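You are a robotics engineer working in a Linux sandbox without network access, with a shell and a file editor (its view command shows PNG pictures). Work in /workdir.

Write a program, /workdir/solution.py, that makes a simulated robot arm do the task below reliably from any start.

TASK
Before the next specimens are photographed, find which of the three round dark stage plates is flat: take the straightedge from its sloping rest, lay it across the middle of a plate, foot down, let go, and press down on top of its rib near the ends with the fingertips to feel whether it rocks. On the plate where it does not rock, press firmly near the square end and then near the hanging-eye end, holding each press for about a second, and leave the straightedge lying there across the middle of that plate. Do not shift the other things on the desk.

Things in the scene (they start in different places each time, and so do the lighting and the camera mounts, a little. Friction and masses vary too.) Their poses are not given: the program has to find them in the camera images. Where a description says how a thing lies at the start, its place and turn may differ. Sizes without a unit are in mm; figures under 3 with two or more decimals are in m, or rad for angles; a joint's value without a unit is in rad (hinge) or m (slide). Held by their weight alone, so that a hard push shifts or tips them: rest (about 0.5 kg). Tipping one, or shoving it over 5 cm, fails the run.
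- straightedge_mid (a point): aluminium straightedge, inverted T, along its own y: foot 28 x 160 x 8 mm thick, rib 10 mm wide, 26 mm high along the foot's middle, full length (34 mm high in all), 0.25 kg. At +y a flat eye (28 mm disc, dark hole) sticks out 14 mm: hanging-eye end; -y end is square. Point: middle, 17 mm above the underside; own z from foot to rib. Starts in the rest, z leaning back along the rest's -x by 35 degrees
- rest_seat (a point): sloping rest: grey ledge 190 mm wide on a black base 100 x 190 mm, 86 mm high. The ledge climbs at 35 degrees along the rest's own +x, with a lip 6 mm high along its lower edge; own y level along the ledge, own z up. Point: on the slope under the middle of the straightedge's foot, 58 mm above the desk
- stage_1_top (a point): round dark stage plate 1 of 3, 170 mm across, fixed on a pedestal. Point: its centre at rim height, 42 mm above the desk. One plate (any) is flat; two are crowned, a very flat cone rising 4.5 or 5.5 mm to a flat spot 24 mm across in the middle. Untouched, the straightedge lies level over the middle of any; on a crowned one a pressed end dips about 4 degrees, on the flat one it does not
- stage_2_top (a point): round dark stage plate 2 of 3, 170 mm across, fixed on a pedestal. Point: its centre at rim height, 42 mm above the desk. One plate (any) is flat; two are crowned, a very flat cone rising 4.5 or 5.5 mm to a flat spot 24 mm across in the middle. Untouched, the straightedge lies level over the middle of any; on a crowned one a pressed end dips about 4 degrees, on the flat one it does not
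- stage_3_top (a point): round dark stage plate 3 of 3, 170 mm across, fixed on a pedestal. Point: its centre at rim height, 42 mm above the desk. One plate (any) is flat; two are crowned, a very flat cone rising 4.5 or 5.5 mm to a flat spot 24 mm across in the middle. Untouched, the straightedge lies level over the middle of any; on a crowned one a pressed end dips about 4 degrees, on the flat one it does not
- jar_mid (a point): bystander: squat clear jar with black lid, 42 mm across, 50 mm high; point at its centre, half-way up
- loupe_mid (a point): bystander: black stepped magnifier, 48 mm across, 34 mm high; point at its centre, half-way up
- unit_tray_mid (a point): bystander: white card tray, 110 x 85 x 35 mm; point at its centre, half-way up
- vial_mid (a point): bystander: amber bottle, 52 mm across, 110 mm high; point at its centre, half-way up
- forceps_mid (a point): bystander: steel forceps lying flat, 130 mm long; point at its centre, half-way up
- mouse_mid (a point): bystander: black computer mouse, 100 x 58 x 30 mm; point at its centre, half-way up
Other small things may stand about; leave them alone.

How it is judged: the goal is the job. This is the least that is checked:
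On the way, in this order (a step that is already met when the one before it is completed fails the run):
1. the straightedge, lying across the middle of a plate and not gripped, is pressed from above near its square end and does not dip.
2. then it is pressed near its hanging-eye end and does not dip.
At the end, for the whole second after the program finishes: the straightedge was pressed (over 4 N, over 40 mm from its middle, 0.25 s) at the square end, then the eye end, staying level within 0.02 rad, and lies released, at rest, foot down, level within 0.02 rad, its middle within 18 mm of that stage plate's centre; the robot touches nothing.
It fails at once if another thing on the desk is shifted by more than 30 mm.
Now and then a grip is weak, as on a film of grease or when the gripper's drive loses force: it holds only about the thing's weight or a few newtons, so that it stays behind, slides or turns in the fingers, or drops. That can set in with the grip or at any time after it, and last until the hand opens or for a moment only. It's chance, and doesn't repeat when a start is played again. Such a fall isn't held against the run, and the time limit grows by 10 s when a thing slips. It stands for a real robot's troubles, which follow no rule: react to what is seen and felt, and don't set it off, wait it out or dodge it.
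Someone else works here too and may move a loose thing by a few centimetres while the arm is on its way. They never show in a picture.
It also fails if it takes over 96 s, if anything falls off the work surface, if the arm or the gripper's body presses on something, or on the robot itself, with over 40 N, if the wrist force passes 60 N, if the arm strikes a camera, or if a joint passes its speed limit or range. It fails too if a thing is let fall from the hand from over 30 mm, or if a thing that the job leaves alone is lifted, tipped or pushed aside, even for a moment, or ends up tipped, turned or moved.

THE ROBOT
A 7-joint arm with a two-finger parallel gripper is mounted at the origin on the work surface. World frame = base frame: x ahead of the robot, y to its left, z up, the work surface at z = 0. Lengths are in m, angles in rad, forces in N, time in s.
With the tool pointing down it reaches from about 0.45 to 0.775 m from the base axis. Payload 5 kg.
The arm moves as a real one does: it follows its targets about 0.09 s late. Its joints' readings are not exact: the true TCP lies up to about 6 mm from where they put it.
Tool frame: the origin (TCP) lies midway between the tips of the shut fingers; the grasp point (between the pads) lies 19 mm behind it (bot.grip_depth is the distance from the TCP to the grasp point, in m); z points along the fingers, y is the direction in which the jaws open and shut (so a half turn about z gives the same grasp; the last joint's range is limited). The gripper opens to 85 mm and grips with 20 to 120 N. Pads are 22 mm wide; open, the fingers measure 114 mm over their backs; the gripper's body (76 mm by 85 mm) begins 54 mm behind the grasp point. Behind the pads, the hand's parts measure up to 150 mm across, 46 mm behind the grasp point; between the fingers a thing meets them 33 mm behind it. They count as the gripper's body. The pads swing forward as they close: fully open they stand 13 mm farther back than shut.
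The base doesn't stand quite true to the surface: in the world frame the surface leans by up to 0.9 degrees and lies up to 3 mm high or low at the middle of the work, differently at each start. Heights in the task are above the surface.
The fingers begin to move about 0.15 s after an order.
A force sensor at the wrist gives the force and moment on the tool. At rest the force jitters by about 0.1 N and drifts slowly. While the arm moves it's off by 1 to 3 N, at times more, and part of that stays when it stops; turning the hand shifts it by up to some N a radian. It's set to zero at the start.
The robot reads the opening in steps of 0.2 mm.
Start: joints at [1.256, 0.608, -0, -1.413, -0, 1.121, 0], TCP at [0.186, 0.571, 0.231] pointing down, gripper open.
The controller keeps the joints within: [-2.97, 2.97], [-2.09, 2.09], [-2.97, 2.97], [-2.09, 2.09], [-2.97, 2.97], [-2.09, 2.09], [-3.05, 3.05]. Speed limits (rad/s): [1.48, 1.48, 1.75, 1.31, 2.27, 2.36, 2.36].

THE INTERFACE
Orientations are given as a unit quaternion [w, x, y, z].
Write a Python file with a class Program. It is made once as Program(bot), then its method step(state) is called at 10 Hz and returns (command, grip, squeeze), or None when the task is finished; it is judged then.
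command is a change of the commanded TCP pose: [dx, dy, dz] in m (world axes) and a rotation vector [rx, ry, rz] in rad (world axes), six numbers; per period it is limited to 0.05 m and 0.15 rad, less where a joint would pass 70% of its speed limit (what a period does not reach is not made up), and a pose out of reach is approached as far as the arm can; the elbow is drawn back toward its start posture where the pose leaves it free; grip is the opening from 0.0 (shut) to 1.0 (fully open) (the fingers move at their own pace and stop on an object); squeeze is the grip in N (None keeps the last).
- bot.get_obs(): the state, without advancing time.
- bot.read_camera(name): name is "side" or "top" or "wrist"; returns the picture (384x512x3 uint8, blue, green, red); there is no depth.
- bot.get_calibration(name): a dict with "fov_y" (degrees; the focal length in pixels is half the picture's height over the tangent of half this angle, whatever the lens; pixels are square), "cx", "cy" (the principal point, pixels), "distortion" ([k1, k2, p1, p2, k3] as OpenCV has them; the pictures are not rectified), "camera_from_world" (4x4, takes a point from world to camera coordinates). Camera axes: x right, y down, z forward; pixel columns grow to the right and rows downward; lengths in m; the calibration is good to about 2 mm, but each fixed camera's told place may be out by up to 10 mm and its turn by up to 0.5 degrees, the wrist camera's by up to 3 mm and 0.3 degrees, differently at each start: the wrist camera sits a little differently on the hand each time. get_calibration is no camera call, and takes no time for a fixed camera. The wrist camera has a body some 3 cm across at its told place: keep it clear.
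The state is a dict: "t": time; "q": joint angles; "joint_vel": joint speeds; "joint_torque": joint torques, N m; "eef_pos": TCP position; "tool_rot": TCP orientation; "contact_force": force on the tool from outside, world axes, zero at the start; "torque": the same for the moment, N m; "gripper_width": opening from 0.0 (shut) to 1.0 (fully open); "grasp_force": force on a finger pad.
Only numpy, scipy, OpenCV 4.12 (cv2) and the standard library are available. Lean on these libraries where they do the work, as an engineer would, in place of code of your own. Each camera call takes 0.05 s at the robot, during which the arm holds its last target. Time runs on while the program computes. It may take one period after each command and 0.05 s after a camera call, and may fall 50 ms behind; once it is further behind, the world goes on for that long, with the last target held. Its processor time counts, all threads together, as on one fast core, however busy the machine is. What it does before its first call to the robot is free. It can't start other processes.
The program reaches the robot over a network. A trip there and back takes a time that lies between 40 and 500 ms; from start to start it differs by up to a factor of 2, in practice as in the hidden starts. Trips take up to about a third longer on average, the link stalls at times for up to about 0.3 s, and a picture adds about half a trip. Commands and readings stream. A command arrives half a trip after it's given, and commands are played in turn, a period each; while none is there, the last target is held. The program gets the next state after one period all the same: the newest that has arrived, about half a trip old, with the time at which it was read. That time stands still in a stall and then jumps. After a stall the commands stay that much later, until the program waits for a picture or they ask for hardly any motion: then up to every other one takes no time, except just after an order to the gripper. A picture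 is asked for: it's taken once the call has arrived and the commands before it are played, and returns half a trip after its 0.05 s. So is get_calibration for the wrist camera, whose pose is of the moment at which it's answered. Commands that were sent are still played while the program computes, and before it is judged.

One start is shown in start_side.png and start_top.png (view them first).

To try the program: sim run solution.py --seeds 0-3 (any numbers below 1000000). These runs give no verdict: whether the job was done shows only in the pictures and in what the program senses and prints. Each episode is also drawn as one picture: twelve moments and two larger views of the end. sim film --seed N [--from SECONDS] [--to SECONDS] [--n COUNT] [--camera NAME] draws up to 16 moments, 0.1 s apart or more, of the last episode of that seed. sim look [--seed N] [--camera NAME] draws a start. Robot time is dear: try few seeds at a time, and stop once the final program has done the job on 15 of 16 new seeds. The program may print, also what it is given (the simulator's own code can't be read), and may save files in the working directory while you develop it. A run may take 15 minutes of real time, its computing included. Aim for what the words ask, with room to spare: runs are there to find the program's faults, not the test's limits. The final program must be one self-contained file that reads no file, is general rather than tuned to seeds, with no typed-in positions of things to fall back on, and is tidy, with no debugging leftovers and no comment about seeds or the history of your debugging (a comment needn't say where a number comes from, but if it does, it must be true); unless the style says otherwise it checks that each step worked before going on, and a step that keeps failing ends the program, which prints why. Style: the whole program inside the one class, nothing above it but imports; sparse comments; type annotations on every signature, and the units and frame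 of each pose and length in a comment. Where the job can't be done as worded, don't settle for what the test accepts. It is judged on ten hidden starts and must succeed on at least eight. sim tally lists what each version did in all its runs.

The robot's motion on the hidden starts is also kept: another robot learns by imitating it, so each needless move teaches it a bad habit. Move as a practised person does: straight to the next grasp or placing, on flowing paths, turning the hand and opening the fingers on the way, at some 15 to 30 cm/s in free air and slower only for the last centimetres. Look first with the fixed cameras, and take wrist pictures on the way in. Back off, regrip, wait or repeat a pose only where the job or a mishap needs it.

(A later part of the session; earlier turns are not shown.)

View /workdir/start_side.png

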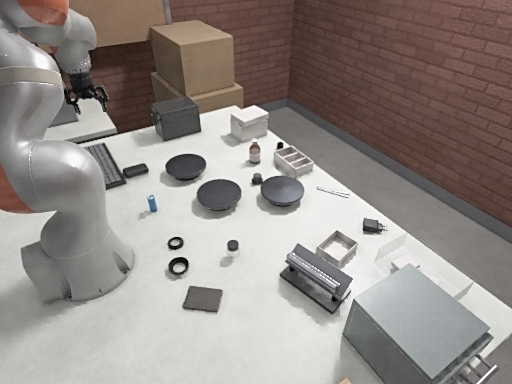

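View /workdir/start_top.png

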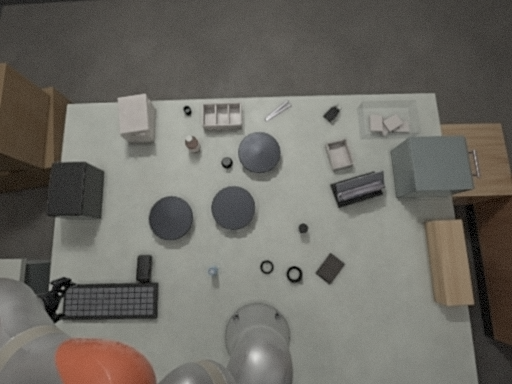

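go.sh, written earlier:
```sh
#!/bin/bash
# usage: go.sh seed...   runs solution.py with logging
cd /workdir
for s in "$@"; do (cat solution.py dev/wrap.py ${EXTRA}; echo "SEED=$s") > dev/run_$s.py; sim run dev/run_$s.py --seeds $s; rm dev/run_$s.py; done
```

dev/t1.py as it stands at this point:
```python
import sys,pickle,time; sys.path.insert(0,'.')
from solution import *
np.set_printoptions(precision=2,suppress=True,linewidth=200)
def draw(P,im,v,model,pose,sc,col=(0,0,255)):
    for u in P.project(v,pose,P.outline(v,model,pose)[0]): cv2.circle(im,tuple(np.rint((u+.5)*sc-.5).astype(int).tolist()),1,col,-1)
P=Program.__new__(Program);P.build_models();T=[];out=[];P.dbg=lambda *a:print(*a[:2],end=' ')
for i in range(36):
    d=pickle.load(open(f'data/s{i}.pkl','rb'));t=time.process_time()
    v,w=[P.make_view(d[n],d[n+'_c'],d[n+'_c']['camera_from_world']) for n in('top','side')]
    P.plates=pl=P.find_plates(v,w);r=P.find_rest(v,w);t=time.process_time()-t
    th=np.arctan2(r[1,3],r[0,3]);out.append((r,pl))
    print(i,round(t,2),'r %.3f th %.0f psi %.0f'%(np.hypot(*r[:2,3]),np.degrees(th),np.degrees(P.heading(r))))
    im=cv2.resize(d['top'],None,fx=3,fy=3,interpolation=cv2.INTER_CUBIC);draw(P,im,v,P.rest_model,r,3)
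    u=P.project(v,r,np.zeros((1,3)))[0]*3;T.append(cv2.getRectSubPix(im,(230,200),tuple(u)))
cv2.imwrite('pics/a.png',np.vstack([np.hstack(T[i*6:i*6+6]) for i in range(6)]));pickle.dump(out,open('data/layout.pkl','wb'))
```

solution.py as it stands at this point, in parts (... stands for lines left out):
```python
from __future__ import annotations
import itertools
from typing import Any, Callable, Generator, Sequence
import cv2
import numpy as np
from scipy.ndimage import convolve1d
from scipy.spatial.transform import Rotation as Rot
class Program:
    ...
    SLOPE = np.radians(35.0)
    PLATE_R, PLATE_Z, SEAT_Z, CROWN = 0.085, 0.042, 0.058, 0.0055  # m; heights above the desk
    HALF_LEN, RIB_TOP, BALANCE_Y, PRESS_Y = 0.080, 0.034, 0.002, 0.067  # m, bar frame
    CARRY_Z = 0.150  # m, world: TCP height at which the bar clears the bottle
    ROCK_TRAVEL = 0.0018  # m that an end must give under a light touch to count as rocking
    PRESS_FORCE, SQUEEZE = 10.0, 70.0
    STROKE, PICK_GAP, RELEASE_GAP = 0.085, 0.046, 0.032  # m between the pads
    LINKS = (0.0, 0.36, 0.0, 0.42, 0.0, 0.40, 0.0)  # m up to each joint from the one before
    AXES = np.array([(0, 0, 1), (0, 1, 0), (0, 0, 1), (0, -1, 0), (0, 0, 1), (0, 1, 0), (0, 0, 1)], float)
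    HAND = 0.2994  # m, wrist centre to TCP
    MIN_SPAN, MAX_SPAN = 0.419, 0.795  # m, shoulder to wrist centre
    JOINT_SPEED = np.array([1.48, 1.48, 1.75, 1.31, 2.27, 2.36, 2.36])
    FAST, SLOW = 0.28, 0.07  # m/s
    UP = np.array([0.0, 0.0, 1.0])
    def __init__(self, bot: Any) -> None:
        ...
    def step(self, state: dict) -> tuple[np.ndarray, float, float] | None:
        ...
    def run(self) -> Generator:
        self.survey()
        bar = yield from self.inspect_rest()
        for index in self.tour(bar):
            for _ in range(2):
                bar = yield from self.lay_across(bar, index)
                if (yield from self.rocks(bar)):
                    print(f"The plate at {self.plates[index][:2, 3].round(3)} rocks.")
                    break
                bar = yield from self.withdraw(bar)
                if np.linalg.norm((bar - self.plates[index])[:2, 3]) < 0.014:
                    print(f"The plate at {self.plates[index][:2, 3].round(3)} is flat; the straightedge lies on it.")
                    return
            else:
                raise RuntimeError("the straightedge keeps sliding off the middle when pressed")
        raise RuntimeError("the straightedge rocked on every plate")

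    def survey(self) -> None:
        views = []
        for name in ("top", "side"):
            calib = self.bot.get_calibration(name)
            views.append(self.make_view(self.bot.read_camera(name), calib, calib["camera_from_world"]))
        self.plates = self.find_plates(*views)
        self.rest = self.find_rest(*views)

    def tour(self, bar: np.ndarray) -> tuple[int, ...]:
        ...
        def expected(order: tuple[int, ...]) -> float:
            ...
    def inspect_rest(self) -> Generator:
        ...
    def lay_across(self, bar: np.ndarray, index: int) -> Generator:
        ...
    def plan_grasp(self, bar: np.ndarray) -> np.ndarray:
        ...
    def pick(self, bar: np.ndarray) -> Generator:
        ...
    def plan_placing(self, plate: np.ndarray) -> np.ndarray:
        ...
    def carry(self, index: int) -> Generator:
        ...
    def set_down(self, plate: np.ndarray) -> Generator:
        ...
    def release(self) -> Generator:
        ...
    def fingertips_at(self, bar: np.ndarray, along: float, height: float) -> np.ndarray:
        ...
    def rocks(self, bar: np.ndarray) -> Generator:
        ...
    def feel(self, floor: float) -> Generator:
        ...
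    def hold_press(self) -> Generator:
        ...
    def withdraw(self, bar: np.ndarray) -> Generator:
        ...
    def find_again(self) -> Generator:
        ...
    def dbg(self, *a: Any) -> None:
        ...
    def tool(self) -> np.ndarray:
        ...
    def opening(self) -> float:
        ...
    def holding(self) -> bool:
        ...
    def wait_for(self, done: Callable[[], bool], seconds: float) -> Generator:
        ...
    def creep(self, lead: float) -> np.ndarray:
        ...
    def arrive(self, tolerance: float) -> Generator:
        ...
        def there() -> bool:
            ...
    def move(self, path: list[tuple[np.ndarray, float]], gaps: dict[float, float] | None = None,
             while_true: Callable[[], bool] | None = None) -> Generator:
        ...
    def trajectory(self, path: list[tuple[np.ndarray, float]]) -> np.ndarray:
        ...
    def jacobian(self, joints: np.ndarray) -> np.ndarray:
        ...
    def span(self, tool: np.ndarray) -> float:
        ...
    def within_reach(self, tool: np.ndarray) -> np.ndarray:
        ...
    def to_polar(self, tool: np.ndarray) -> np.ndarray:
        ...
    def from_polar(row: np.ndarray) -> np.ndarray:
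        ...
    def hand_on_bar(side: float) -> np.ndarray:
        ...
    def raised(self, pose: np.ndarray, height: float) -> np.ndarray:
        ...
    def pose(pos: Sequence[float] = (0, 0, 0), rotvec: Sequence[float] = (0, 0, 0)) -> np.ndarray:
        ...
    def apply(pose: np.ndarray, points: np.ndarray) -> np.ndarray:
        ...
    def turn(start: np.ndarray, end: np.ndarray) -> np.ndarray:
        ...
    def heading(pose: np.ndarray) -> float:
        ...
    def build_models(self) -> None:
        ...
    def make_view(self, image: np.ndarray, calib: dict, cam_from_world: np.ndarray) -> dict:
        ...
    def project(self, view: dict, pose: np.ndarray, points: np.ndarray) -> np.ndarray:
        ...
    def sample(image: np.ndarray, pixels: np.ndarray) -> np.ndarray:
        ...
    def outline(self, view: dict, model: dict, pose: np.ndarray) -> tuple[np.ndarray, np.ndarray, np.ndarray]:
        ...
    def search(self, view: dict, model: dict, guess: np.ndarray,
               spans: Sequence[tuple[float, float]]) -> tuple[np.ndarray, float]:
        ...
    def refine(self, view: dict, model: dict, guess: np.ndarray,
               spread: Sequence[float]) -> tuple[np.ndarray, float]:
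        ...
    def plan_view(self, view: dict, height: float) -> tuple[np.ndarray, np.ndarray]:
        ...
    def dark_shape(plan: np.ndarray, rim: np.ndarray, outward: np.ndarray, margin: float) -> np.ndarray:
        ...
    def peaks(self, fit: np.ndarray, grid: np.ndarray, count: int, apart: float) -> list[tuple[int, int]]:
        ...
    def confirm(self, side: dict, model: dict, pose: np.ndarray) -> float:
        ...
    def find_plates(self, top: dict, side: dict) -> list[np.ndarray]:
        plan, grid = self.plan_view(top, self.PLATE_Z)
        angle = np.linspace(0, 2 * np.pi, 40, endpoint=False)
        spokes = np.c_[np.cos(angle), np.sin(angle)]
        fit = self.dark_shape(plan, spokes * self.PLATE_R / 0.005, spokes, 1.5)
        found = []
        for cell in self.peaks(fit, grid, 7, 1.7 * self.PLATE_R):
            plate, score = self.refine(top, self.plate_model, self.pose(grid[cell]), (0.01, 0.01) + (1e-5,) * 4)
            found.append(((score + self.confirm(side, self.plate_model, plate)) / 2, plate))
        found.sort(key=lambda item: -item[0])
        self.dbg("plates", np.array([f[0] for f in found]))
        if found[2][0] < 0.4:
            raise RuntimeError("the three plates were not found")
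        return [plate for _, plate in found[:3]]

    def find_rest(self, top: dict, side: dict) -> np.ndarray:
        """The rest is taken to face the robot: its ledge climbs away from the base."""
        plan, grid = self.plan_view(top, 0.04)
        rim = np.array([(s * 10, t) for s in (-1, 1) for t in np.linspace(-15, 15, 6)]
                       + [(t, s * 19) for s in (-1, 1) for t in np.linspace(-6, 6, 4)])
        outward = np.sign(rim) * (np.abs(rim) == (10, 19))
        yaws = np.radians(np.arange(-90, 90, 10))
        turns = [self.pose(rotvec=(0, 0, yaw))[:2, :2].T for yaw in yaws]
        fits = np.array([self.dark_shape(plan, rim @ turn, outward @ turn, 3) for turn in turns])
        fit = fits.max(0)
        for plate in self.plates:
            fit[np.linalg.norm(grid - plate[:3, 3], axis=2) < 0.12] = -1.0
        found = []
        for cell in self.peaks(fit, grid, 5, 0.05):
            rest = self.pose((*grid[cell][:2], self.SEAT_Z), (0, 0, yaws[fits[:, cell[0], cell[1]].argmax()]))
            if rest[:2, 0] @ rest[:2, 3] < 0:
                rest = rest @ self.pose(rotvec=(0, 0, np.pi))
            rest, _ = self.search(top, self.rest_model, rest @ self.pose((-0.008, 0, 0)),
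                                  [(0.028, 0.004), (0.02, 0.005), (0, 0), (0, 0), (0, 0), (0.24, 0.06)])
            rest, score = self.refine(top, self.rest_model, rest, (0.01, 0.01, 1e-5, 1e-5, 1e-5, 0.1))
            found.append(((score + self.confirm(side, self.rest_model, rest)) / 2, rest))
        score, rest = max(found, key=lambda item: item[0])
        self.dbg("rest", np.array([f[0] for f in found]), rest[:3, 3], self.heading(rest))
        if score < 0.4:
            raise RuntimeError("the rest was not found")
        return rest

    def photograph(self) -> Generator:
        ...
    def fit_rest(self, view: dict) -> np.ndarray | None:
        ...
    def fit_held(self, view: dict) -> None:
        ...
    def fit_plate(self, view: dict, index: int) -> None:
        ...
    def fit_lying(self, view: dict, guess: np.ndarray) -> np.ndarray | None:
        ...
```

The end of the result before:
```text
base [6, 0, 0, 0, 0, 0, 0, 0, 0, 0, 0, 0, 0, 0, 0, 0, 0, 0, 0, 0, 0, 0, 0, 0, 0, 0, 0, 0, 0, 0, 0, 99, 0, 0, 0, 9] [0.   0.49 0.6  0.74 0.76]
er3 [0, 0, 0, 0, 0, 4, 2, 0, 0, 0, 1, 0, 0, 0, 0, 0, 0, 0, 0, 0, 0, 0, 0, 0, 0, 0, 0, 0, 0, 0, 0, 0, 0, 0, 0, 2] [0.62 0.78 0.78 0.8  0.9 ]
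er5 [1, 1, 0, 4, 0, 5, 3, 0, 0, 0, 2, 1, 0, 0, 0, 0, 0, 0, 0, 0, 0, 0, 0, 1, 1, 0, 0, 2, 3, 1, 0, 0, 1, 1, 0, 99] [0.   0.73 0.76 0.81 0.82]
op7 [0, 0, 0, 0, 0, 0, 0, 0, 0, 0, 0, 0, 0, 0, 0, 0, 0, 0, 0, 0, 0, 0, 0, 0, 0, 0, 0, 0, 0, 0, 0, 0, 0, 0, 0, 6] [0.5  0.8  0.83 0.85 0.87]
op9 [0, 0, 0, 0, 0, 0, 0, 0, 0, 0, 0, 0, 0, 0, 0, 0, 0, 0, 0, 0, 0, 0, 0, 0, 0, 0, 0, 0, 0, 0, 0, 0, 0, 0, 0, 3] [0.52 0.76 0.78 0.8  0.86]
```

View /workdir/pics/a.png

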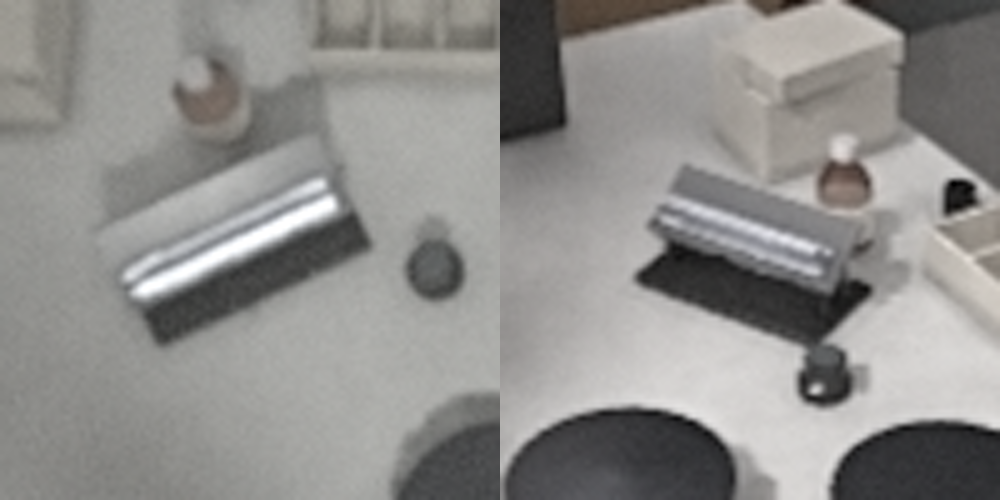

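```bash
cd /workdir; python3 - <<'E'
s=open('solution.py').read()
s=s.replace('''        plan, grid = self.plan_view(top, 0.04)
''','''        plan, grid = self.plan_view(top, 0.04)
        plan = cv2.morphologyEx(plan, cv2.MORPH_OPEN, cv2.getStructuringElement(cv2.MORPH_ELLIPSE, (11, 11)))
''').replace("outward @ turn, 3)","outward @ turn, 2.5)").replace("self.peaks(fit, grid, 5, 0.05)","self.peaks(fit, grid, 7, 0.05)")
s=s.replace('''            plate, score = self.refine(top, self.plate_model, self.pose(grid[cell]), (0.01, 0.01) + (1e-5,) * 4)
''','''            plate, _ = self.search(top, self.plate_model, self.pose(grid[cell]), [(0.015, 0.003)] * 2 + [(0, 0)] * 4)
            plate, score = self.refine(top, self.plate_model, plate, (0.01, 0.01) + (1e-5,) * 4)
''')
s=s.replace('''    def survey(self) -> None:
        views = []''','''    def fixed_views(self) -> list[dict]:
        views = []''').replace('''        self.plates = self.find_plates(*views)
        self.rest = self.find_rest(*views)
''','''        return views
''').replace('''        self.survey()
''','''        views = self.fixed_views()
        self.plates = self.find_plates(*views)
        self.rest = self.find_rest(*views)
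''')
open('solution.py','w').write(s)
E
python3 dev/t1.py | awk 'NR==1||NR==26||NR==24||NR==32||NR==36||NR==14'; dev/go.sh 1 29
```

```text
plates [0.82 0.82 0.8  0.38 0.32 0.29 0.27] rest [0.74 0.26 0.37 0.4  0.33 0.2  0.33] 0 0.71 r 0.698 th 16 psi -45
plates [0.78 0.77 0.61 0.39 0.33 0.28 0.24] rest [0.69 0.34 0.36 0.25 0.53 0.41 0.41] 13 0.64 r 0.485 th -24 psi -18
plates [0.82 0.82 0.76 0.37 0.34 0.27 0.22] rest [0.72 0.36 0.39 0.33 0.35 0.62 0.46] 23 0.65 r 0.632 th -30 psi -4
plates [0.78 0.73 0.48 0.37 0.31 0.31 0.25] rest [0.68 0.23 0.33 0.69 0.32 0.43 0.52] 25 0.6 r 0.514 th 24 psi -4
plates [0.83 0.83 0.82 0.33 0.32 0.28 0.27] rest [0.69 0.38 0.26 0.3  0.35 0.24 0.18] 31 0.57 r 0.546 th -35 psi 11
plates [0.82 0.82 0.81 0.32 0.28 0.28 0.2 ] rest [0.31 0.2  0.34 0.64 0.46 0.33 0.25] 35 0.56 r 0.705 th 21 psi 26
seed 1: ran (49.65 s, 0.91 s of it while the program computed)
  peaks (forces smoothed over 0.04 s; joint_speed as a share of its limit): {'wrist_N': 19.27, 'joint_speed': 0.51}
  printed:
      0.0 plates [0.81 0.8  0.79 0.35 0.31 0.27 0.25]
      0.0 rest [0.75 0.32 0.57 0.37 0.48 0.52 0.3 ] [ 0.37 -0.42  0.06] 0.124
      6.0 fit_rest 0.782 [  6.15 -11.79   5.39] -0.012
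      6.0   bar 0.727 [ 0.01 -4.24 -0.08]
      6.0   bar 0.546 [-0.02 -1.91 -0.03]
     11.1 held 0.563 [ 1.73 -0.46 -0.07] 0.607 [ 1.54 -1.19 -4.83] -0.018
     11.1 plate 0.883 [  6.69 -12.24   2.93]
     14.0 touch 2.852 4.589
     15.3 lying 0.678 [-0.39  0.07 -0.01]
     18.6 feel -0.067 3.187 2.24
    The plate at [ 0.63 -0.09] rocks.
     22.8 held 0.558 [-1.18  0.65 -0.01] 0.375 [ -1.06  20.47 -13.94] -0.201
     22.8 plate 0.89 [  5.47 -10.     3.73]
     25.3 touch 4.182 8.707
     26.6 lying 0.715 [ 1.06 -0.46 -0.01]
     29.9 feel -0.067 3.426 2.112
    The plate at [0.44 0.05] rocks.
     34.2 held 0.616 [-0.22  0.64 -0.02] 0.651 [-0.05  0.17 -7.34] -0.014
     34.2 plate 0.867 [ 5.95 -8.75  4.4 ]
     38.3 touch -0.954 5.902
     39.5 lying 0.598 [ 0.49 -0.06 -0.  ]
     42.5 feel -0.067 4.797 0.0
     46.1 feel 0.067 2.197 0.0
     48.3 lying 0.722 [ 0.08 -0.1  -0.  ]
    The plate at [0.4  0.33] is flat; the straightedge lies on it.
seed 1 drawn, picture: /workdir/pics/film_39_1.png
1 run
seed 29: ran (40.58 s, 0.9 s of it while the program computed)
  peaks (forces smoothed over 0.04 s; joint_speed as a share of its limit): {'wrist_N': 26.88, 'joint_speed': 0.7}
  printed:
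      0.0 plates [0.76 0.75 0.63 0.39 0.31 0.24 0.23]
      0.0 rest [0.67 0.39 0.31 0.36 0.26 0.41 0.38] [ 0.36 -0.28  0.06] -0.34
      5.1 fit_rest 0.797 [-4.65  0.94  5.78] -0.008
      5.1   bar 0.628 [ 0.16 -2.46 -0.01]
      5.1   bar 0.515 [ 0.01 -2.42 -0.1 ]
      7.8 SHORTFALL [-8.98  1.83  9.45]
     11.9 held 0.612 [ 0.98 -1.21 -0.01] 0.674 [ 1.03  6.34 -6.52] -0.069
     11.9 plate 0.909 [ 0.23 -3.19  7.05]
     14.5 touch 3.432 4.106
     16.1 lying 0.685 [-0.51 -0.3  -0.01]
     19.3 feel -0.067 2.631 2.339
    The plate at [ 0.65 -0.17] rocks.
     23.6 held 0.688 [-0.46  1.45 -0.03] 0.674 [-0.35  1.33  1.68] -0.039
     23.6 plate 0.885 [0.44 0.07 2.89]
     27.8 touch -1.219 18.423
     29.1 lying 0.698 [ 0.14 -0.14 -0.01]
     32.0 feel -0.067 4.611 0.0
     37.0 feel 0.067 5.153 0.118
     39.2 lying 0.697 [-0.26  0.2  -0.01]
    The plate at [0.46 0.03] is flat; the straightedge lies on it.
seed 29 drawn, picture: /workdir/pics/film_40_29.png
1 run
```

View /workdir/pics/film_40_29.png

```bash
cd /workdir; cat > dev/show.py <<'E'
import sys,pickle; sys.path.insert(0,'.')
from solution import *
np.set_printoptions(precision=2,suppress=True,linewidth=200)
L,Q=pickle.load(open(f'data/r{sys.argv[1]}.pkl','rb'));P=Program.__new__(Program)
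I=[cv2.putText(q['im'].copy(),'%.1f'%q['state']['t'],(5,25),0,.8,(0,0,255),2) for q in Q[2:]];I+=[I[0]*0]*(-len(I)%3)
cv2.imwrite('pics/a.png',np.vstack([np.hstack(I[i:i+3]) for i in range(0,len(I),3)]))
if len(sys.argv)>2:
  for l in L:
    if float(sys.argv[2])<=l['t']<=float(sys.argv[3]): print('%.2f'%l['t'],(l['cmd'][:3,3]*1e3).round(1),(l['eef_pos']*1e3).round(1),l['q'],'%.2f'%np.max(abs(l['joint_vel'])/P.JOINT_SPEED),l['contact_force'].round(1),'w%.1f g%.2f'%(l['gripper_width']*85,l['grasp_force']))
E
python3 dev/show.py 29 3 12; python3 dev/show.py 29 29 38 | cut -c1-60,110-
```

View /workdir/pics/a.png

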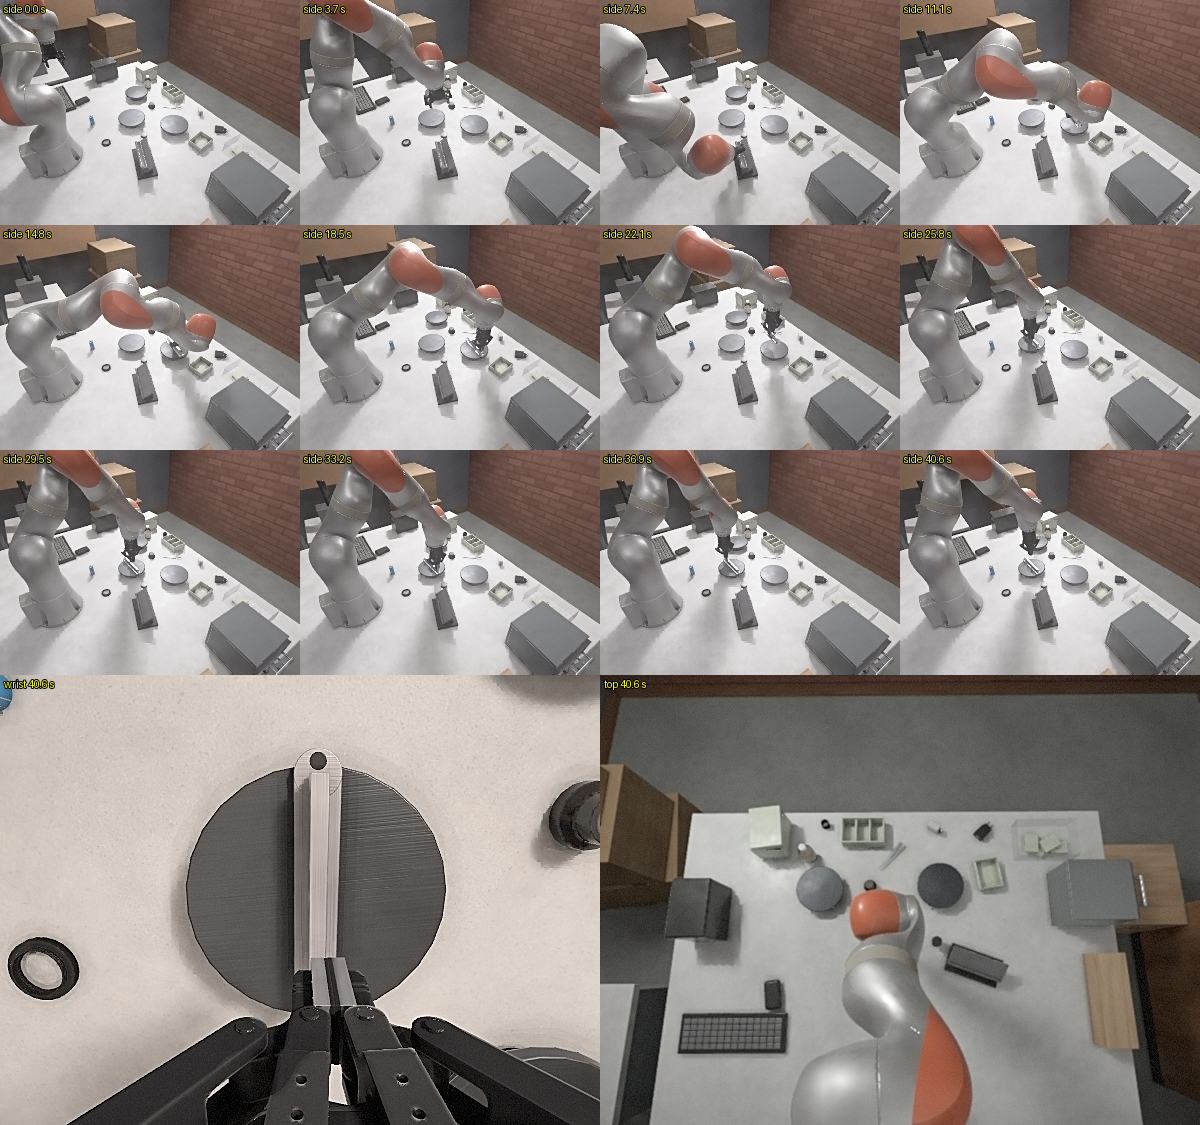

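```text
3.05 [494.   48.6 195.2] [494.9 114.2 199.2] [ 0.23  0.36 -0.06 -1.92  0.16  0.68 -1.18] 0.45 [-0.9 -0.4  0.4] w85.1 g0.00
3.15 [491.   20.8 193.4] [495.6  86.3 197.5] [ 0.17  0.35 -0.06 -1.94  0.19  0.67 -1.27] 0.45 [ 0.5 -0.2  0.4] w85.1 g0.00
3.25 [486.3  -6.8 191.7] [494.7  58.4 195.8] [ 0.1   0.35 -0.06 -1.96  0.21  0.66 -1.36] 0.47 [-0.7  0.4 -0.3] w85.1 g0.00
3.35 [480.1 -34.  189.9] [492.2  30.5 194. ] [ 0.03  0.34 -0.05 -1.97  0.24  0.65 -1.45] 0.49 [ 0.3 -0.   0. ] w85.1 g0.00
3.45 [472.2 -60.8 188.1] [488.1   2.9 192.3] [-0.05  0.33 -0.04 -1.99  0.27  0.64 -1.54] 0.51 [-0.4 -0.3  0.2] w85.1 g0.00
3.55 [462.8 -87.1 186.3] [482.4 -24.5 190.5] [-0.12  0.33 -0.04 -2.01  0.31  0.64 -1.64] 0.51 [-0.3  0.1 -0.2] w85.1 g0.00
3.65 [ 451.8 -112.8  184.5] [475.1 -51.5 188.7] [-0.2   0.33 -0.03 -2.02  0.34  0.64 -1.74] 0.50 [0.8 0.7 0.4] w85.1 g0.00
3.75 [ 439.3 -137.8  182.6] [466.3 -78.  186.9] [-0.27  0.32 -0.03 -2.03  0.38  0.64 -1.84] 0.50 [0.3 1.2 0.3] w85.1 g0.00
3.85 [ 425.2 -162.   180.7] [ 455.8 -103.9  185.1] [-0.35  0.32 -0.03 -2.04  0.41  0.64 -1.93] 0.52 [1.9 0.7 0.1] w85.1 g0.00
3.95 [ 409.7 -185.2  178.8] [ 443.8 -129.2  183.2] [-0.42  0.32 -0.03 -2.05  0.44  0.65 -2.03] 0.49 [-0.1 -0.3 -0.8] w85.1 g0.00
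4.05 [ 392.8 -207.4  176.9] [ 430.3 -153.6  181.4] [-0.5   0.33 -0.03 -2.06  0.47  0.67 -2.13] 0.49 [1.3 0.5 0.1] w85.1 g0.00
4.15 [ 374.4 -228.4  175. ] [ 415.3 -177.2  179.5] [-0.57  0.33 -0.03 -2.07  0.5   0.68 -2.23] 0.48 [ 0.6 -0.3  0.3] w85.1 g0.00
4.25 [ 354.7 -248.3  173. ] [ 398.8 -199.8  177.6] [-0.64  0.33 -0.04 -2.07  0.53  0.7  -2.33] 0.47 [ 0.5 -0.4  0.8] w85.1 g0.00
4.35 [ 334.3 -266.3  171.1] [ 380.9 -221.2  175.6] [-0.71  0.34 -0.05 -2.08  0.55  0.72 -2.42] 0.47 [ 0.4 -0.  -0.3] w85.1 g0.00
4.45 [ 317.4 -279.6  169.6] [ 361.7 -241.5  173.7] [-0.78  0.35 -0.06 -2.08  0.56  0.75 -2.51] 0.48 [ 0.1 -0.3 -1.2] w85.1 g0.00
4.55 [ 308.7 -285.9  168.8] [ 341.7 -260.1  171.7] [-0.85  0.35 -0.07 -2.08  0.58  0.77 -2.59] 0.42 [-1.1 -2.2 -0.7] w85.1 g0.00
4.65 [ 306.8 -287.2  168.6] [ 323.7 -274.9  170.1] [-0.9   0.36 -0.08 -2.08  0.59  0.79 -2.67] 0.31 [-2.8 -1.3 -0.4] w85.1 g0.00
4.75 [ 306.7 -287.3  168.6] [ 312.1 -283.6  169. ] [-0.94  0.37 -0.08 -2.08  0.6   0.8  -2.71] 0.16 [-1.9 -2.2 -0.5] w85.1 g0.00
4.85 [ 306.7 -287.3  168.6] [ 307.6 -286.7  168.7] [-0.95  0.37 -0.09 -2.08  0.6   0.81 -2.73] 0.04 [-0.7 -0.4  0.2] w85.1 g0.00
4.95 [ 306.9 -287.2  168.1] [ 306.8 -287.2  168.6] [-0.95  0.37 -0.09 -2.08  0.6   0.81 -2.73] 0.02 [ 0.4 -0.   0.6] w85.1 g0.00
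5.37 [ 307.5 -286.9  165.2] [ 306.8 -287.3  168.6] [-0.96  0.37 -0.08 -2.08  0.59  0.81 -2.73] 0.01 [0.6 0.2 0.4] w85.1 g0.00
5.47 [ 309.1 -286.3  158.6] [ 306.9 -287.2  168.2] [-0.96  0.37 -0.08 -2.08  0.6   0.81 -2.73] 0.05 [0.4 0.5 0.9] w85.1 g0.00
5.57 [ 311.2 -285.4  149.7] [ 307.4 -286.9  166.1] [-0.98  0.38 -0.07 -2.08  0.62  0.81 -2.76] 0.19 [1.2 0.5 1.7] w74.1 g0.00
5.67 [ 313.3 -284.5  140.6] [ 308.7 -286.3  160.7] [-1.01  0.4  -0.06 -2.08  0.66  0.82 -2.83] 0.36 [0.2 0.6 1.2] w60.0 g0.00
5.77 [ 315.4 -283.6  132. ] [ 310.5 -285.5  152.6] [-1.06  0.44 -0.03 -2.08  0.72  0.83 -2.93] 0.46 [ 0.6 -0.9  1.4] w46.5 g0.00
5.87 [ 317.5 -282.7  123.1] [ 312.1 -284.7  144.1] [-1.15  0.48  0.04 -2.08  0.76  0.83 -3.01] 0.67 [-0.3 -0.2 -0.6] w45.9 g0.00
5.97 [ 319.8 -281.6  113.7] [ 312.1 -283.5  137.2] [-1.26  0.52  0.14 -2.08  0.75  0.81 -3.04] 0.70 [0.8 0.2 1. ] w45.9 g0.00
6.07 [ 322.9 -279.9  105. ] [ 311.5 -281.8  130.9] [-1.36  0.55  0.25 -2.08  0.71  0.78 -3.04] 0.70 [0.  1.  1.7] w45.9 g0.00
6.17 [ 326.8 -277.6   98.5] [ 311.3 -280.   124. ] [-1.46  0.6   0.36 -2.08  0.66  0.75 -3.04] 0.70 [0.1 0.7 1.5] w45.9 g0.00
6.27 [ 331.2 -274.8   93.7] [ 312.7 -278.3  116.3] [-1.57  0.66  0.46 -2.07  0.61  0.72 -3.04] 0.61 [-0.8  0.  -0.6] w45.9 g0.00
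6.37 [ 335.7 -271.9   89.2] [ 316.1 -276.5  109.9] [-1.63  0.71  0.53 -2.06  0.57  0.7  -3.04] 0.28 [-0.4 -0.7  0.1] w45.9 g0.00
6.47 [ 339.8 -269.1   85. ] [ 320.5 -274.1  104.7] [-1.64  0.74  0.56 -2.06  0.56  0.68 -3.04] 0.13 [-0.2 -0.2 -0.2] w45.9 g0.00
6.57 [ 342.7 -267.1   82. ] [ 325.1 -271.1  100.2] [-1.64  0.75  0.56 -2.06  0.56  0.66 -3.04] 0.09 [0.  0.1 0.6] w45.9 g0.00
6.67 [ 343.8 -266.3   80.8] [ 329.3 -268.3   95.9] [-1.63  0.77  0.57 -2.07  0.56  0.64 -3.04] 0.08 [0.5 0.8 0.2] w45.9 g0.00
6.77 [ 344.  -266.2   80.7] [ 332.6 -266.    92.6] [-1.62  0.78  0.57 -2.07  0.56  0.63 -3.04] 0.05 [ 0.7  0.6 -0. ] w45.9 g0.00
6.87 [ 344.  -266.2   80.7] [ 334.4 -264.7   90.8] [-1.62  0.78  0.57 -2.07  0.56  0.62 -3.04] 0.02 [0.5 0.4 0.3] w45.9 g0.00
6.97 [ 344.  -266.2   80.7] [ 334.9 -264.4   90.2] [-1.62  0.78  0.57 -2.07  0.56  0.62 -3.04] 0.00 [-0.1  0.1  0.5] w45.9 g0.00
7.07 [ 344.  -266.2   80.7] [ 335.  -264.3   90.2] [-1.62  0.78  0.57 -2.07  0.56  0.62 -3.04] 0.00 [-0.3 -0.2  0.6] w45.9 g0.00
7.17 [ 344.  -266.2   80.7] [ 335.  -264.3   90.1] [-1.62  0.78  0.57 -2.07  0.56  0.62 -3.04] 0.00 [-0.1  0.1  0.5] w45.9 g0.00
7.27 [ 344.  -266.2   80.7] [ 335.  -264.3   90.1] [-1.62  0.78  0.57 -2.07  0.56  0.62 -3.04] 0.00 [-0.3 -0.1  0.4] w45.9 g0.00
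7.37 [ 344.  -266.2   80.7] [ 335.  -264.3   90.1] [-1.62  0.78  0.57 -2.07  0.56  0.62 -3.04] 0.00 [-0.2 -0.2  0.7] w45.9 g0.00
7.47 [ 344.  -266.2   80.7] [ 335.  -264.3   90.1] [-1.62  0.78  0.57 -2.07  0.56  0.62 -3.04] 0.00 [-0.  -0.2  0.5] w45.9 g0.00
7.57 [ 344.  -266.2   80.7] [ 335.  -264.3   90.1] [-1.62  0.78  0.57 -2.07  0.56  0.62 -3.04] 0.00 [-0.1 -0.1  0.6] w45.9 g0.00
7.67 [ 344.  -266.2   80.7] [ 335.  -264.3   90.1] [-1.62  0.78  0.57 -2.07  0.56  0.62 -3.04] 0.00 [-0.4  0.   0.6] w45.9 g0.00
7.77 [ 335.2 -264.4   89.9] [ 335.  -264.3   90.1] [-1.62  0.78  0.57 -2.07  0.56  0.62 -3.04] 0.00 [-0.1 -0.2  0.4] w45.9 g0.00
7.87 [ 336.7 -264.7   88.4] [ 335.  -264.4   90.1] [-1.62  0.78  0.57 -2.07  0.56  0.62 -3.04] 0.01 [-0.1 -0.3  0.6] w45.9 g0.00
7.97 [ 339.6 -265.3   85.3] [ 335.2 -264.4   90. ] [-1.62  0.79  0.58 -2.07  0.56  0.62 -3.04] 0.10 [-0.2 -0.1  1.5] w45.9 g0.00
8.07 [ 342.5 -265.9   82.2] [ 336.3 -264.4   88.7] [-1.66  0.81  0.61 -2.07  0.54  0.61 -3.04] 0.32 [0.6 0.8 2.3] w45.9 g0.00
8.17 [ 343.8 -266.1   80.9] [ 338.5 -264.6   85.8] [-1.72  0.87  0.67 -2.06  0.48  0.59 -3.04] 0.48 [0.  0.1 0.7] w45.9 g0.00
8.27 [ 344.  -266.2   80.7] [ 341.2 -265.3   82.8] [-1.79  0.94  0.73 -2.05  0.42  0.58 -3.04] 0.43 [-0.7 -0.3 -0.3] w45.9 g0.00
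8.37 [ 344.  -266.2   80.7] [ 343.1 -265.9   81.2] [-1.82  0.99  0.77 -2.04  0.38  0.57 -3.04] 0.20 [-0.4 -0.2 -0.1] w45.9 g0.00
8.47 [ 344.  -266.2   80.7] [ 343.8 -266.2   80.7] [-1.83  1.    0.78 -2.04  0.37  0.57 -3.04] 0.04 [-0.2  0.2  0.3] w45.9 g0.00
8.57 [ 344.  -266.2   80.7] [ 343.9 -266.2   80.7] [-1.84  1.01  0.78 -2.04  0.37  0.57 -3.04] 0.00 [-0.1  0.5  0.5] w45.9 g0.00
8.67 [ 344.  -266.2   80.7] [ 344.  -266.2   80.7] [-1.84  1.01  0.78 -2.04  0.37  0.57 -3.04] 0.00 [-0.   0.4  0.7] w34.1 g0.00
8.77 [ 344.  -266.2   80.7] [ 344.  -266.2   80.7] [-1.84  1.01  0.78 -2.04  0.37  0.57 -3.04] 0.00 [0.1 0.3 0.8] w19.2 g0.00
8.87 [ 344.  -266.2   81.4] [ 343.9 -266.1   80.7] [-1.84  1.01  0.78 -2.04  0.37  0.57 -3.04] 0.00 [-1.   0.6  0.1] w8.4 g69.86
8.88 [ 344.  -266.2   85.8] [ 343.9 -266.1   80.7] [-1.84  1.01  0.78 -2.04  0.37  0.57 -3.04] 0.00 [-1.   0.2  0.3] w8.4 g69.87
8.88 [ 344.  -266.2   97.9] [ 343.9 -266.1   80.7] [-1.84  1.01  0.78 -2.04  0.37  0.57 -3.04] 0.00 [-1.   0.2  0.3] w8.4 g69.87
9.17 [ 344.5 -266.2  117.8] [ 343.9 -266.1   80.7] [-1.84  1.01  0.78 -2.04  0.37  0.57 -3.04] 0.00 [-0.2  0.5 -2.4] w8.4 g69.72
9.27 [ 348.6 -266.1  137.3] [ 343.9 -266.2   81.3] [-1.84  1.    0.78 -2.04  0.37  0.57 -3.04] 0.03 [ 0.4  0.3 -3.4] w8.4 g69.63
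9.37 [ 359.5 -265.7  147.8] [ 343.9 -266.2   84.9] [-1.84  0.99  0.78 -2.04  0.37  0.58 -3.03] 0.11 [ 0.1  0.4 -5. ] w8.4 g69.63
9.47 [ 375.6 -264.6  150. ] [ 343.9 -266.2   95.1] [-1.85  0.97  0.79 -2.05  0.38  0.59 -3.02] 0.23 [-0.3 -0.3 -5. ] w8.4 g69.63
9.57 [ 393.3 -262.8  150. ] [ 344.5 -266.4  112.6] [-1.85  0.93  0.81 -2.05  0.39  0.62 -3.  ] 0.32 [-1.2  0.4 -2.7] w8.4 g69.63
9.67 [ 411.2 -260.2  150. ] [ 347.8 -266.4  131.5] [-1.85  0.88  0.83 -2.05  0.4   0.65 -2.97] 0.30 [-2.  -0.5  0.2] w8.4 g69.64
9.77 [ 429.4 -256.9  150. ] [ 356.7 -266.2  144.1] [-1.82  0.84  0.83 -2.03  0.41  0.68 -2.92] 0.31 [-2.   0.6  0.3] w8.4 g69.64
9.87 [ 448.  -252.8  150. ] [ 371.2 -265.3  148.8] [-1.76  0.82  0.82 -2.    0.4   0.7  -2.86] 0.47 [-1.   0.6 -0.4] w8.4 g69.62
9.97 [ 467.  -247.7  150. ] [ 388.4 -263.6  149.7] [-1.69  0.82  0.79 -1.96  0.4   0.72 -2.8 ] 0.52 [-0.   0.2 -2.5] w8.4 g69.56
10.07 [ 486.4 -241.7  150. ] [ 406.3 -261.2  149.8] [-1.61  0.81  0.77 -1.92  0.39  0.75 -2.73] 0.52 [ 0.4 -0.1 -1.7] w8.4 g69.52
10.17 [ 506.4 -234.6  150. ] [ 424.4 -258.1  149.8] [-1.53  0.81  0.74 -1.87  0.38  0.77 -2.67] 0.54 [ 0.9  1.3 -3.1] w8.4 g69.50
10.27 [ 526.7 -226.5  150. ] [ 442.9 -254.1  149.8] [-1.45  0.81  0.71 -1.82  0.37  0.8  -2.61] 0.53 [ 0.8  0.2 -2.7] w8.4 g69.49
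10.37 [ 546.6 -217.6  150. ] [ 461.8 -249.3  149.8] [-1.37  0.82  0.67 -1.76  0.36  0.83 -2.55] 0.53 [-1.3  0.3 -3. ] w8.4 g69.48
10.47 [ 565.7 -208.1  150. ] [ 481.2 -243.6  149.9] [-1.3   0.83  0.64 -1.71  0.35  0.87 -2.48] 0.53 [ 1.2  0.1 -3.1] w8.4 g69.47
10.57 [ 583.8 -198.3  150. ] [ 501.  -236.8  149.9] [-1.22  0.84  0.61 -1.64  0.34  0.91 -2.42] 0.52 [-1.  -0.2 -2.3] w8.4 g69.47
10.67 [ 600.8 -188.2  150. ] [ 521.2 -229.   149.8] [-1.14  0.86  0.58 -1.58  0.32  0.95 -2.35] 0.52 [-0.3 -0.1 -2.8] w8.4 g69.46
10.77 [ 616.8 -178.   150. ] [ 541.3 -220.3  149.9] [-1.07  0.88  0.55 -1.51  0.31  0.99 -2.29] 0.54 [-0.7 -0.3 -2.1] w8.4 g69.45
10.87 [ 631.2 -168.2  148.8] [ 560.6 -210.9  149.9] [-1.    0.91  0.53 -1.44  0.3   1.04 -2.23] 0.54 [ 0.2 -0.6 -3.5] w8.4 g69.44
10.97 [ 641.  -161.1  142.5] [ 578.9 -201.2  149.9] [-0.94  0.93  0.51 -1.37  0.29  1.09 -2.17] 0.55 [-0.   0.4 -2.5] w8.4 g69.44
11.07 [ 645.1 -158.1  130.9] [ 596.2 -191.2  149.9] [-0.88  0.96  0.49 -1.3   0.28  1.14 -2.12] 0.55 [ 1.2  0.5 -3.5] w8.4 g69.44
11.17 [ 645.8 -157.7  121.2] [ 612.5 -181.   149.9] [-0.82  0.99  0.47 -1.22  0.27  1.18 -2.07] 0.54 [ 0.8  1.1 -1.9] w8.4 g69.44
11.27 [ 645.8 -157.7  117.9] [ 627.2 -171.1  148.8] [-0.77  1.02  0.45 -1.15  0.27  1.23 -2.03] 0.48 [ 1.8  0.4 -0.9] w8.4 g69.44
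11.37 [ 645.8 -157.7  117.7] [ 638.2 -163.3  143.9] [-0.74  1.05  0.44 -1.1   0.27  1.26 -2.01] 0.32 [ 3.   1.4 -0.5] w8.4 g69.44
11.47 [ 645.8 -157.7  117.7] [ 643.9 -159.   133.9] [-0.71  1.07  0.43 -1.07  0.27  1.27 -2.  ] 0.15 [ 2.5  0.7 -3.1] w8.4 g69.41
11.57 [ 645.8 -157.7  117. ] [ 645.4 -157.7  123.9] [-0.71  1.09  0.42 -1.06  0.27  1.26 -2.  ] 0.08 [ 0.   0.3 -4.4] w8.4 g69.40
29.23 [461.9  25.1  97.2] [461.2  30.9  97.3] [ 0.05  0.56  1] w32.0 g0.00
29.32 [462.8  13.4  97. ] [461.3  30.2  97.3] [ 0.05  0.56  1] w32.0 g0.00
29.43 [463.7  -2.5  96.9] [461.8  26.1  97.2] [ 0.04  0.56  5] w18.8 g0.00
29.52 [464.1 -18.5  96.4] [462.6  16.6  97.1] [ 0.02  0.56   ] w3.9 g0.00
29.62 [463.9 -30.2  94.8] [463.5   3.   96.9] [-0.01  0.56  w0.0 g0.00
29.73 [463.8 -35.3  91.4] [464.  -12.8  96.5] [-0.04  0.56  6] w0.0 g0.00
29.82 [463.8 -36.1  87.5] [464.1 -25.9  95.3] [-0.07  0.56  6] w0.0 g0.00
29.93 [463.8 -36.1  85.1] [463.9 -33.3  92.5] [-0.08  0.57  5] w0.0 g0.00
30.02 [463.8 -36.1  84.5] [463.8 -35.8  88.9] [-0.09  0.58  7] w0.0 g0.00
30.12 [463.8 -36.1  84.5] [463.7 -36.1  86. ] [-0.09  0.58  1] w0.0 g0.00
30.23 [463.8 -36.1  84.2] [463.7 -36.1  84.8] [-0.09  0.59  4] w0.0 g0.00
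30.32 [463.8 -36.1  83.9] [463.8 -36.1  84.5] [-0.09  0.59  5] w0.0 g0.00
30.43 [463.8 -36.1  83.6] [463.8 -36.1  84.3] [-0.09  0.59  6] w0.0 g0.00
30.52 [463.8 -36.1  83.3] [463.8 -36.1  84. ] [-0.09  0.59  4] w0.0 g0.00
30.62 [463.8 -36.1  83.1] [463.8 -36.1  83.7] [-0.09  0.59  5] w0.0 g0.00
30.73 [463.8 -36.1  82.8] [463.8 -36.1  83.4] [-0.09  0.59  4] w0.0 g0.00
30.82 [463.8 -36.1  82.5] [463.8 -36.1  83.2] [-0.09  0.59  4] w0.0 g0.00
30.93 [463.8 -36.1  82.2] [463.8 -36.1  82.9] [-0.09  0.59  3] w0.0 g0.00
31.02 [463.8 -36.1  81.9] [463.8 -36.1  82.6] [-0.09  0.59   ] w0.0 g0.00
31.12 [463.8 -36.1  81.7] [463.8 -36.1  82.3] [-0.09  0.59  1] w0.0 g0.00
31.23 [463.8 -36.1  81.4] [463.8 -36.1  82. ] [-0.09  0.59   ] w0.0 g0.00
31.32 [463.8 -36.1  81.1] [463.8 -36.1  81.8] [-0.09  0.59  3] w0.0 g0.00
31.43 [463.8 -36.1  80.8] [463.8 -36.1  81.5] [-0.09  0.59  5] w0.0 g0.00
31.52 [463.8 -36.1  80.5] [463.8 -36.1  81.2] [-0.09  0.59  1] w0.0 g0.00
31.62 [463.8 -36.1  80.3] [463.8 -36.1  80.9] [-0.09  0.6   2] w0.0 g0.00
31.73 [463.8 -36.1  80. ] [463.8 -36.1  80.6] [-0.09  0.6   2] w0.0 g0.00
31.82 [463.8 -36.1  79.7] [463.8 -36.1  80.4] [-0.09  0.6   5] w0.0 g0.00
31.93 [463.8 -36.1  79.4] [463.8 -36.1  80.1] [-0.08  0.6   2] w0.0 g0.00
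32.02 [463.8 -36.1  79.6] [463.8 -36.1  79.8] [-0.08  0.6   9] w0.0 g3.62
32.12 [463.8 -36.1  79.6] [463.8 -36.1  79.7] [-0.08  0.6   8] w0.0 g8.66
32.23 [463.8 -36.1  79.6] [463.8 -36.1  79.8] [-0.08  0.6   6] w0.0 g6.09
32.33 [463.8 -36.1  79.6] [463.8 -36.1  79.8] [-0.08  0.6   6] w0.0 g5.64
32.42 [463.8 -36.1  79.6] [463.8 -36.1  79.8] [-0.08  0.6   8] w0.0 g5.65
32.52 [463.8 -36.1  79.6] [463.8 -36.1  79.8] [-0.08  0.6   9] w0.0 g5.64
32.62 [463.8 -36.1  79.6] [463.8 -36.1  79.8] [-0.08  0.6   6] w0.0 g5.54
32.73 [463.8 -36.1  79.6] [463.8 -36.1  79.8] [-0.08  0.6   4] w0.0 g5.42
32.83 [463.8 -36.1  79.6] [463.8 -36.1  79.8] [-0.08  0.6    ] w0.0 g5.32
32.92 [463.8 -36.1  80. ] [463.8 -36.1  79.8] [-0.08  0.6   6] w0.0 g5.24
33.02 [463.8 -36.1  82.1] [463.8 -36.1  79.8] [-0.08  0.6   5] w0.0 g4.92
33.12 [463.9 -35.3  86.7] [463.8 -36.1  80. ] [-0.08  0.6   w0.0 g0.16
33.23 [464.4 -30.2  91.2] [463.7 -36.1  81.5] [-0.08  0.59  2] w0.0 g0.00
33.33 [465.3 -18.6  93.5] [463.8 -35.5  85.1] [-0.08  0.59  2] w0.0 g0.00
33.42 [466.2  -2.6  94. ] [464.2 -31.8  89.6] [-0.07  0.58  6] w0.0 g0.00
33.52 [466.5  14.2  94.2] [465.1 -22.5  92.6] [-0.05  0.57  1] w0.0 g0.00
33.62 [466.2  31.   94.3] [466.   -8.2  93.8] [-0.02  0.57  6] w0.0 g0.00
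33.73 [465.3  47.8  94.5] [466.5   8.3  94.1] [ 0.01  0.57  4] w0.0 g0.00
33.83 [463.8  64.5  94.7] [466.4  25.1  94.3] [ 0.05  0.57  5] w0.0 g0.00
33.91 [461.8  80.3  94.6] [465.8  39.   94.4] [ 0.08  0.57  9] w0.0 g0.00
34.02 [460.   91.9  93.3] [464.4  58.3  94.6] [ 0.12  0.57  7] w0.0 g0.00
34.12 [459.1  97.   90. ] [463.3  69.1  94.7] [ 0.14  0.57  1] w0.0 g0.00
34.23 [459.   97.8  86.1] [461.5  82.7  94.2] [ 0.17  0.57  2] w0.0 g0.00
34.33 [459.   97.8  83.7] [459.9  92.6  92.3] [ 0.19  0.58  w0.0 g0.00
34.42 [459.   97.8  83.1] [459.2  96.8  89. ] [ 0.2   0.58  5] w0.0 g0.00
34.52 [459.   97.8  83. ] [458.9  97.7  85.7] [ 0.2   0.59  2] w0.0 g0.00
34.62 [459.   97.8  83. ] [458.9  97.8  83.7] [ 0.2   0.6   2] w0.0 g0.00
34.73 [459.   97.8  82.7] [458.9  97.8  83.1] [ 0.2   0.6   1] w0.0 g0.00
34.83 [459.   97.8  82.5] [458.9  97.8  83. ] [ 0.2   0.6   1] w0.0 g0.00
34.92 [459.   97.8  82.2] [459.   97.8  82.9] [ 0.2   0.6    ] w0.0 g0.00
35.02 [459.   97.8  82. ] [459.   97.8  82.7] [ 0.2   0.6   2] w0.0 g0.00
35.12 [459.   97.8  81.7] [459.   97.8  82.4] [ 0.2   0.6   4] w0.0 g0.00
35.23 [459.   97.8  81.5] [459.   97.8  82.2] [ 0.2   0.6   1] w0.0 g0.00
35.33 [459.   97.8  81.2] [459.   97.8  81.9] [ 0.2   0.6   w0.0 g0.00
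35.42 [459.   97.8  81. ] [459.   97.8  81.7] [ 0.2   0.6    ] w0.0 g0.00
35.52 [459.   97.8  80.7] [459.   97.8  81.4] [ 0.2   0.6   2] w0.0 g0.00
35.62 [459.   97.8  80.5] [459.   97.8  81.2] [ 0.2   0.6   w0.0 g0.00
35.73 [459.   97.8  80.2] [459.   97.8  80.9] [ 0.2   0.6   2] w0.0 g0.00
35.83 [459.   97.8  80. ] [459.   97.8  80.7] [ 0.2   0.6    ] w0.0 g0.00
35.92 [459.   97.8  79.7] [459.   97.8  80.4] [ 0.2   0.6   2] w0.0 g0.00
36.02 [459.   97.8  79.5] [459.   97.8  80.2] [ 0.2   0.6   1] w0.0 g0.00
36.12 [459.   97.8  79.2] [459.   97.8  79.9] [ 0.2   0.6    ] w0.0 g0.00
36.23 [459.   97.8  78.9] [459.   97.8  79.6] [ 0.2   0.6   2] w0.0 g0.00
36.33 [459.   97.8  78.7] [459.   97.8  79.4] [ 0.2   0.6   3] w0.0 g0.00
36.42 [459.   97.8  78.4] [459.   97.8  79.1] [ 0.2   0.6   3] w0.0 g0.00
36.52 [459.   97.8  78.2] [459.   97.8  78.9] [ 0.2   0.61  2] w0.0 g0.00
36.62 [459.   97.8  77.9] [459.   97.8  78.6] [ 0.2   0.61  3] w0.0 g0.00
36.73 [459.   97.8  77.7] [459.   97.8  78.4] [ 0.2   0.61  w0.0 g0.00
36.83 [459.   97.8  77.4] [459.   97.8  78.1] [ 0.21  0.61  9] w0.0 g0.00
36.92 [459.   97.8  77.2] [459.   97.8  77.9] [ 0.21  0.61  4] w0.0 g1.83
37.02 [459.   97.8  77.6] [459.   97.8  77.8] [ 0.21  0.61  4] w0.0 g6.73
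37.12 [459.   97.8  77.6] [459.   97.8  77.7] [ 0.21  0.61  9] w0.0 g11.62
37.23 [459.   97.8  77.6] [459.   97.8  77.7] [ 0.21  0.61  3] w0.0 g10.19
37.33 [459.   97.8  77.6] [459.   97.8  77.8] [ 0.21  0.61  5] w0.0 g6.93
37.42 [459.   97.8  77.6] [459.   97.8  77.8] [ 0.21  0.61  6] w0.0 g6.90
37.52 [459.   97.8  77.6] [459.   97.8  77.8] [ 0.21  0.61  7] w0.0 g6.92
37.62 [459.   97.8  77.6] [459.   97.8  77.8] [ 0.21  0.61  6] w0.0 g6.74
37.73 [459.   97.8  77.6] [459.   97.8  77.8] [ 0.21  0.61  6] w0.0 g6.38
37.83 [459.   97.8  77.6] [459.   97.8  77.8] [ 0.21  0.61  9] w0.0 g6.03
37.92 [459.   97.8  78.3] [459.   97.8  77.8] [ 0.21  0.61  4] w0.0 g5.74
```

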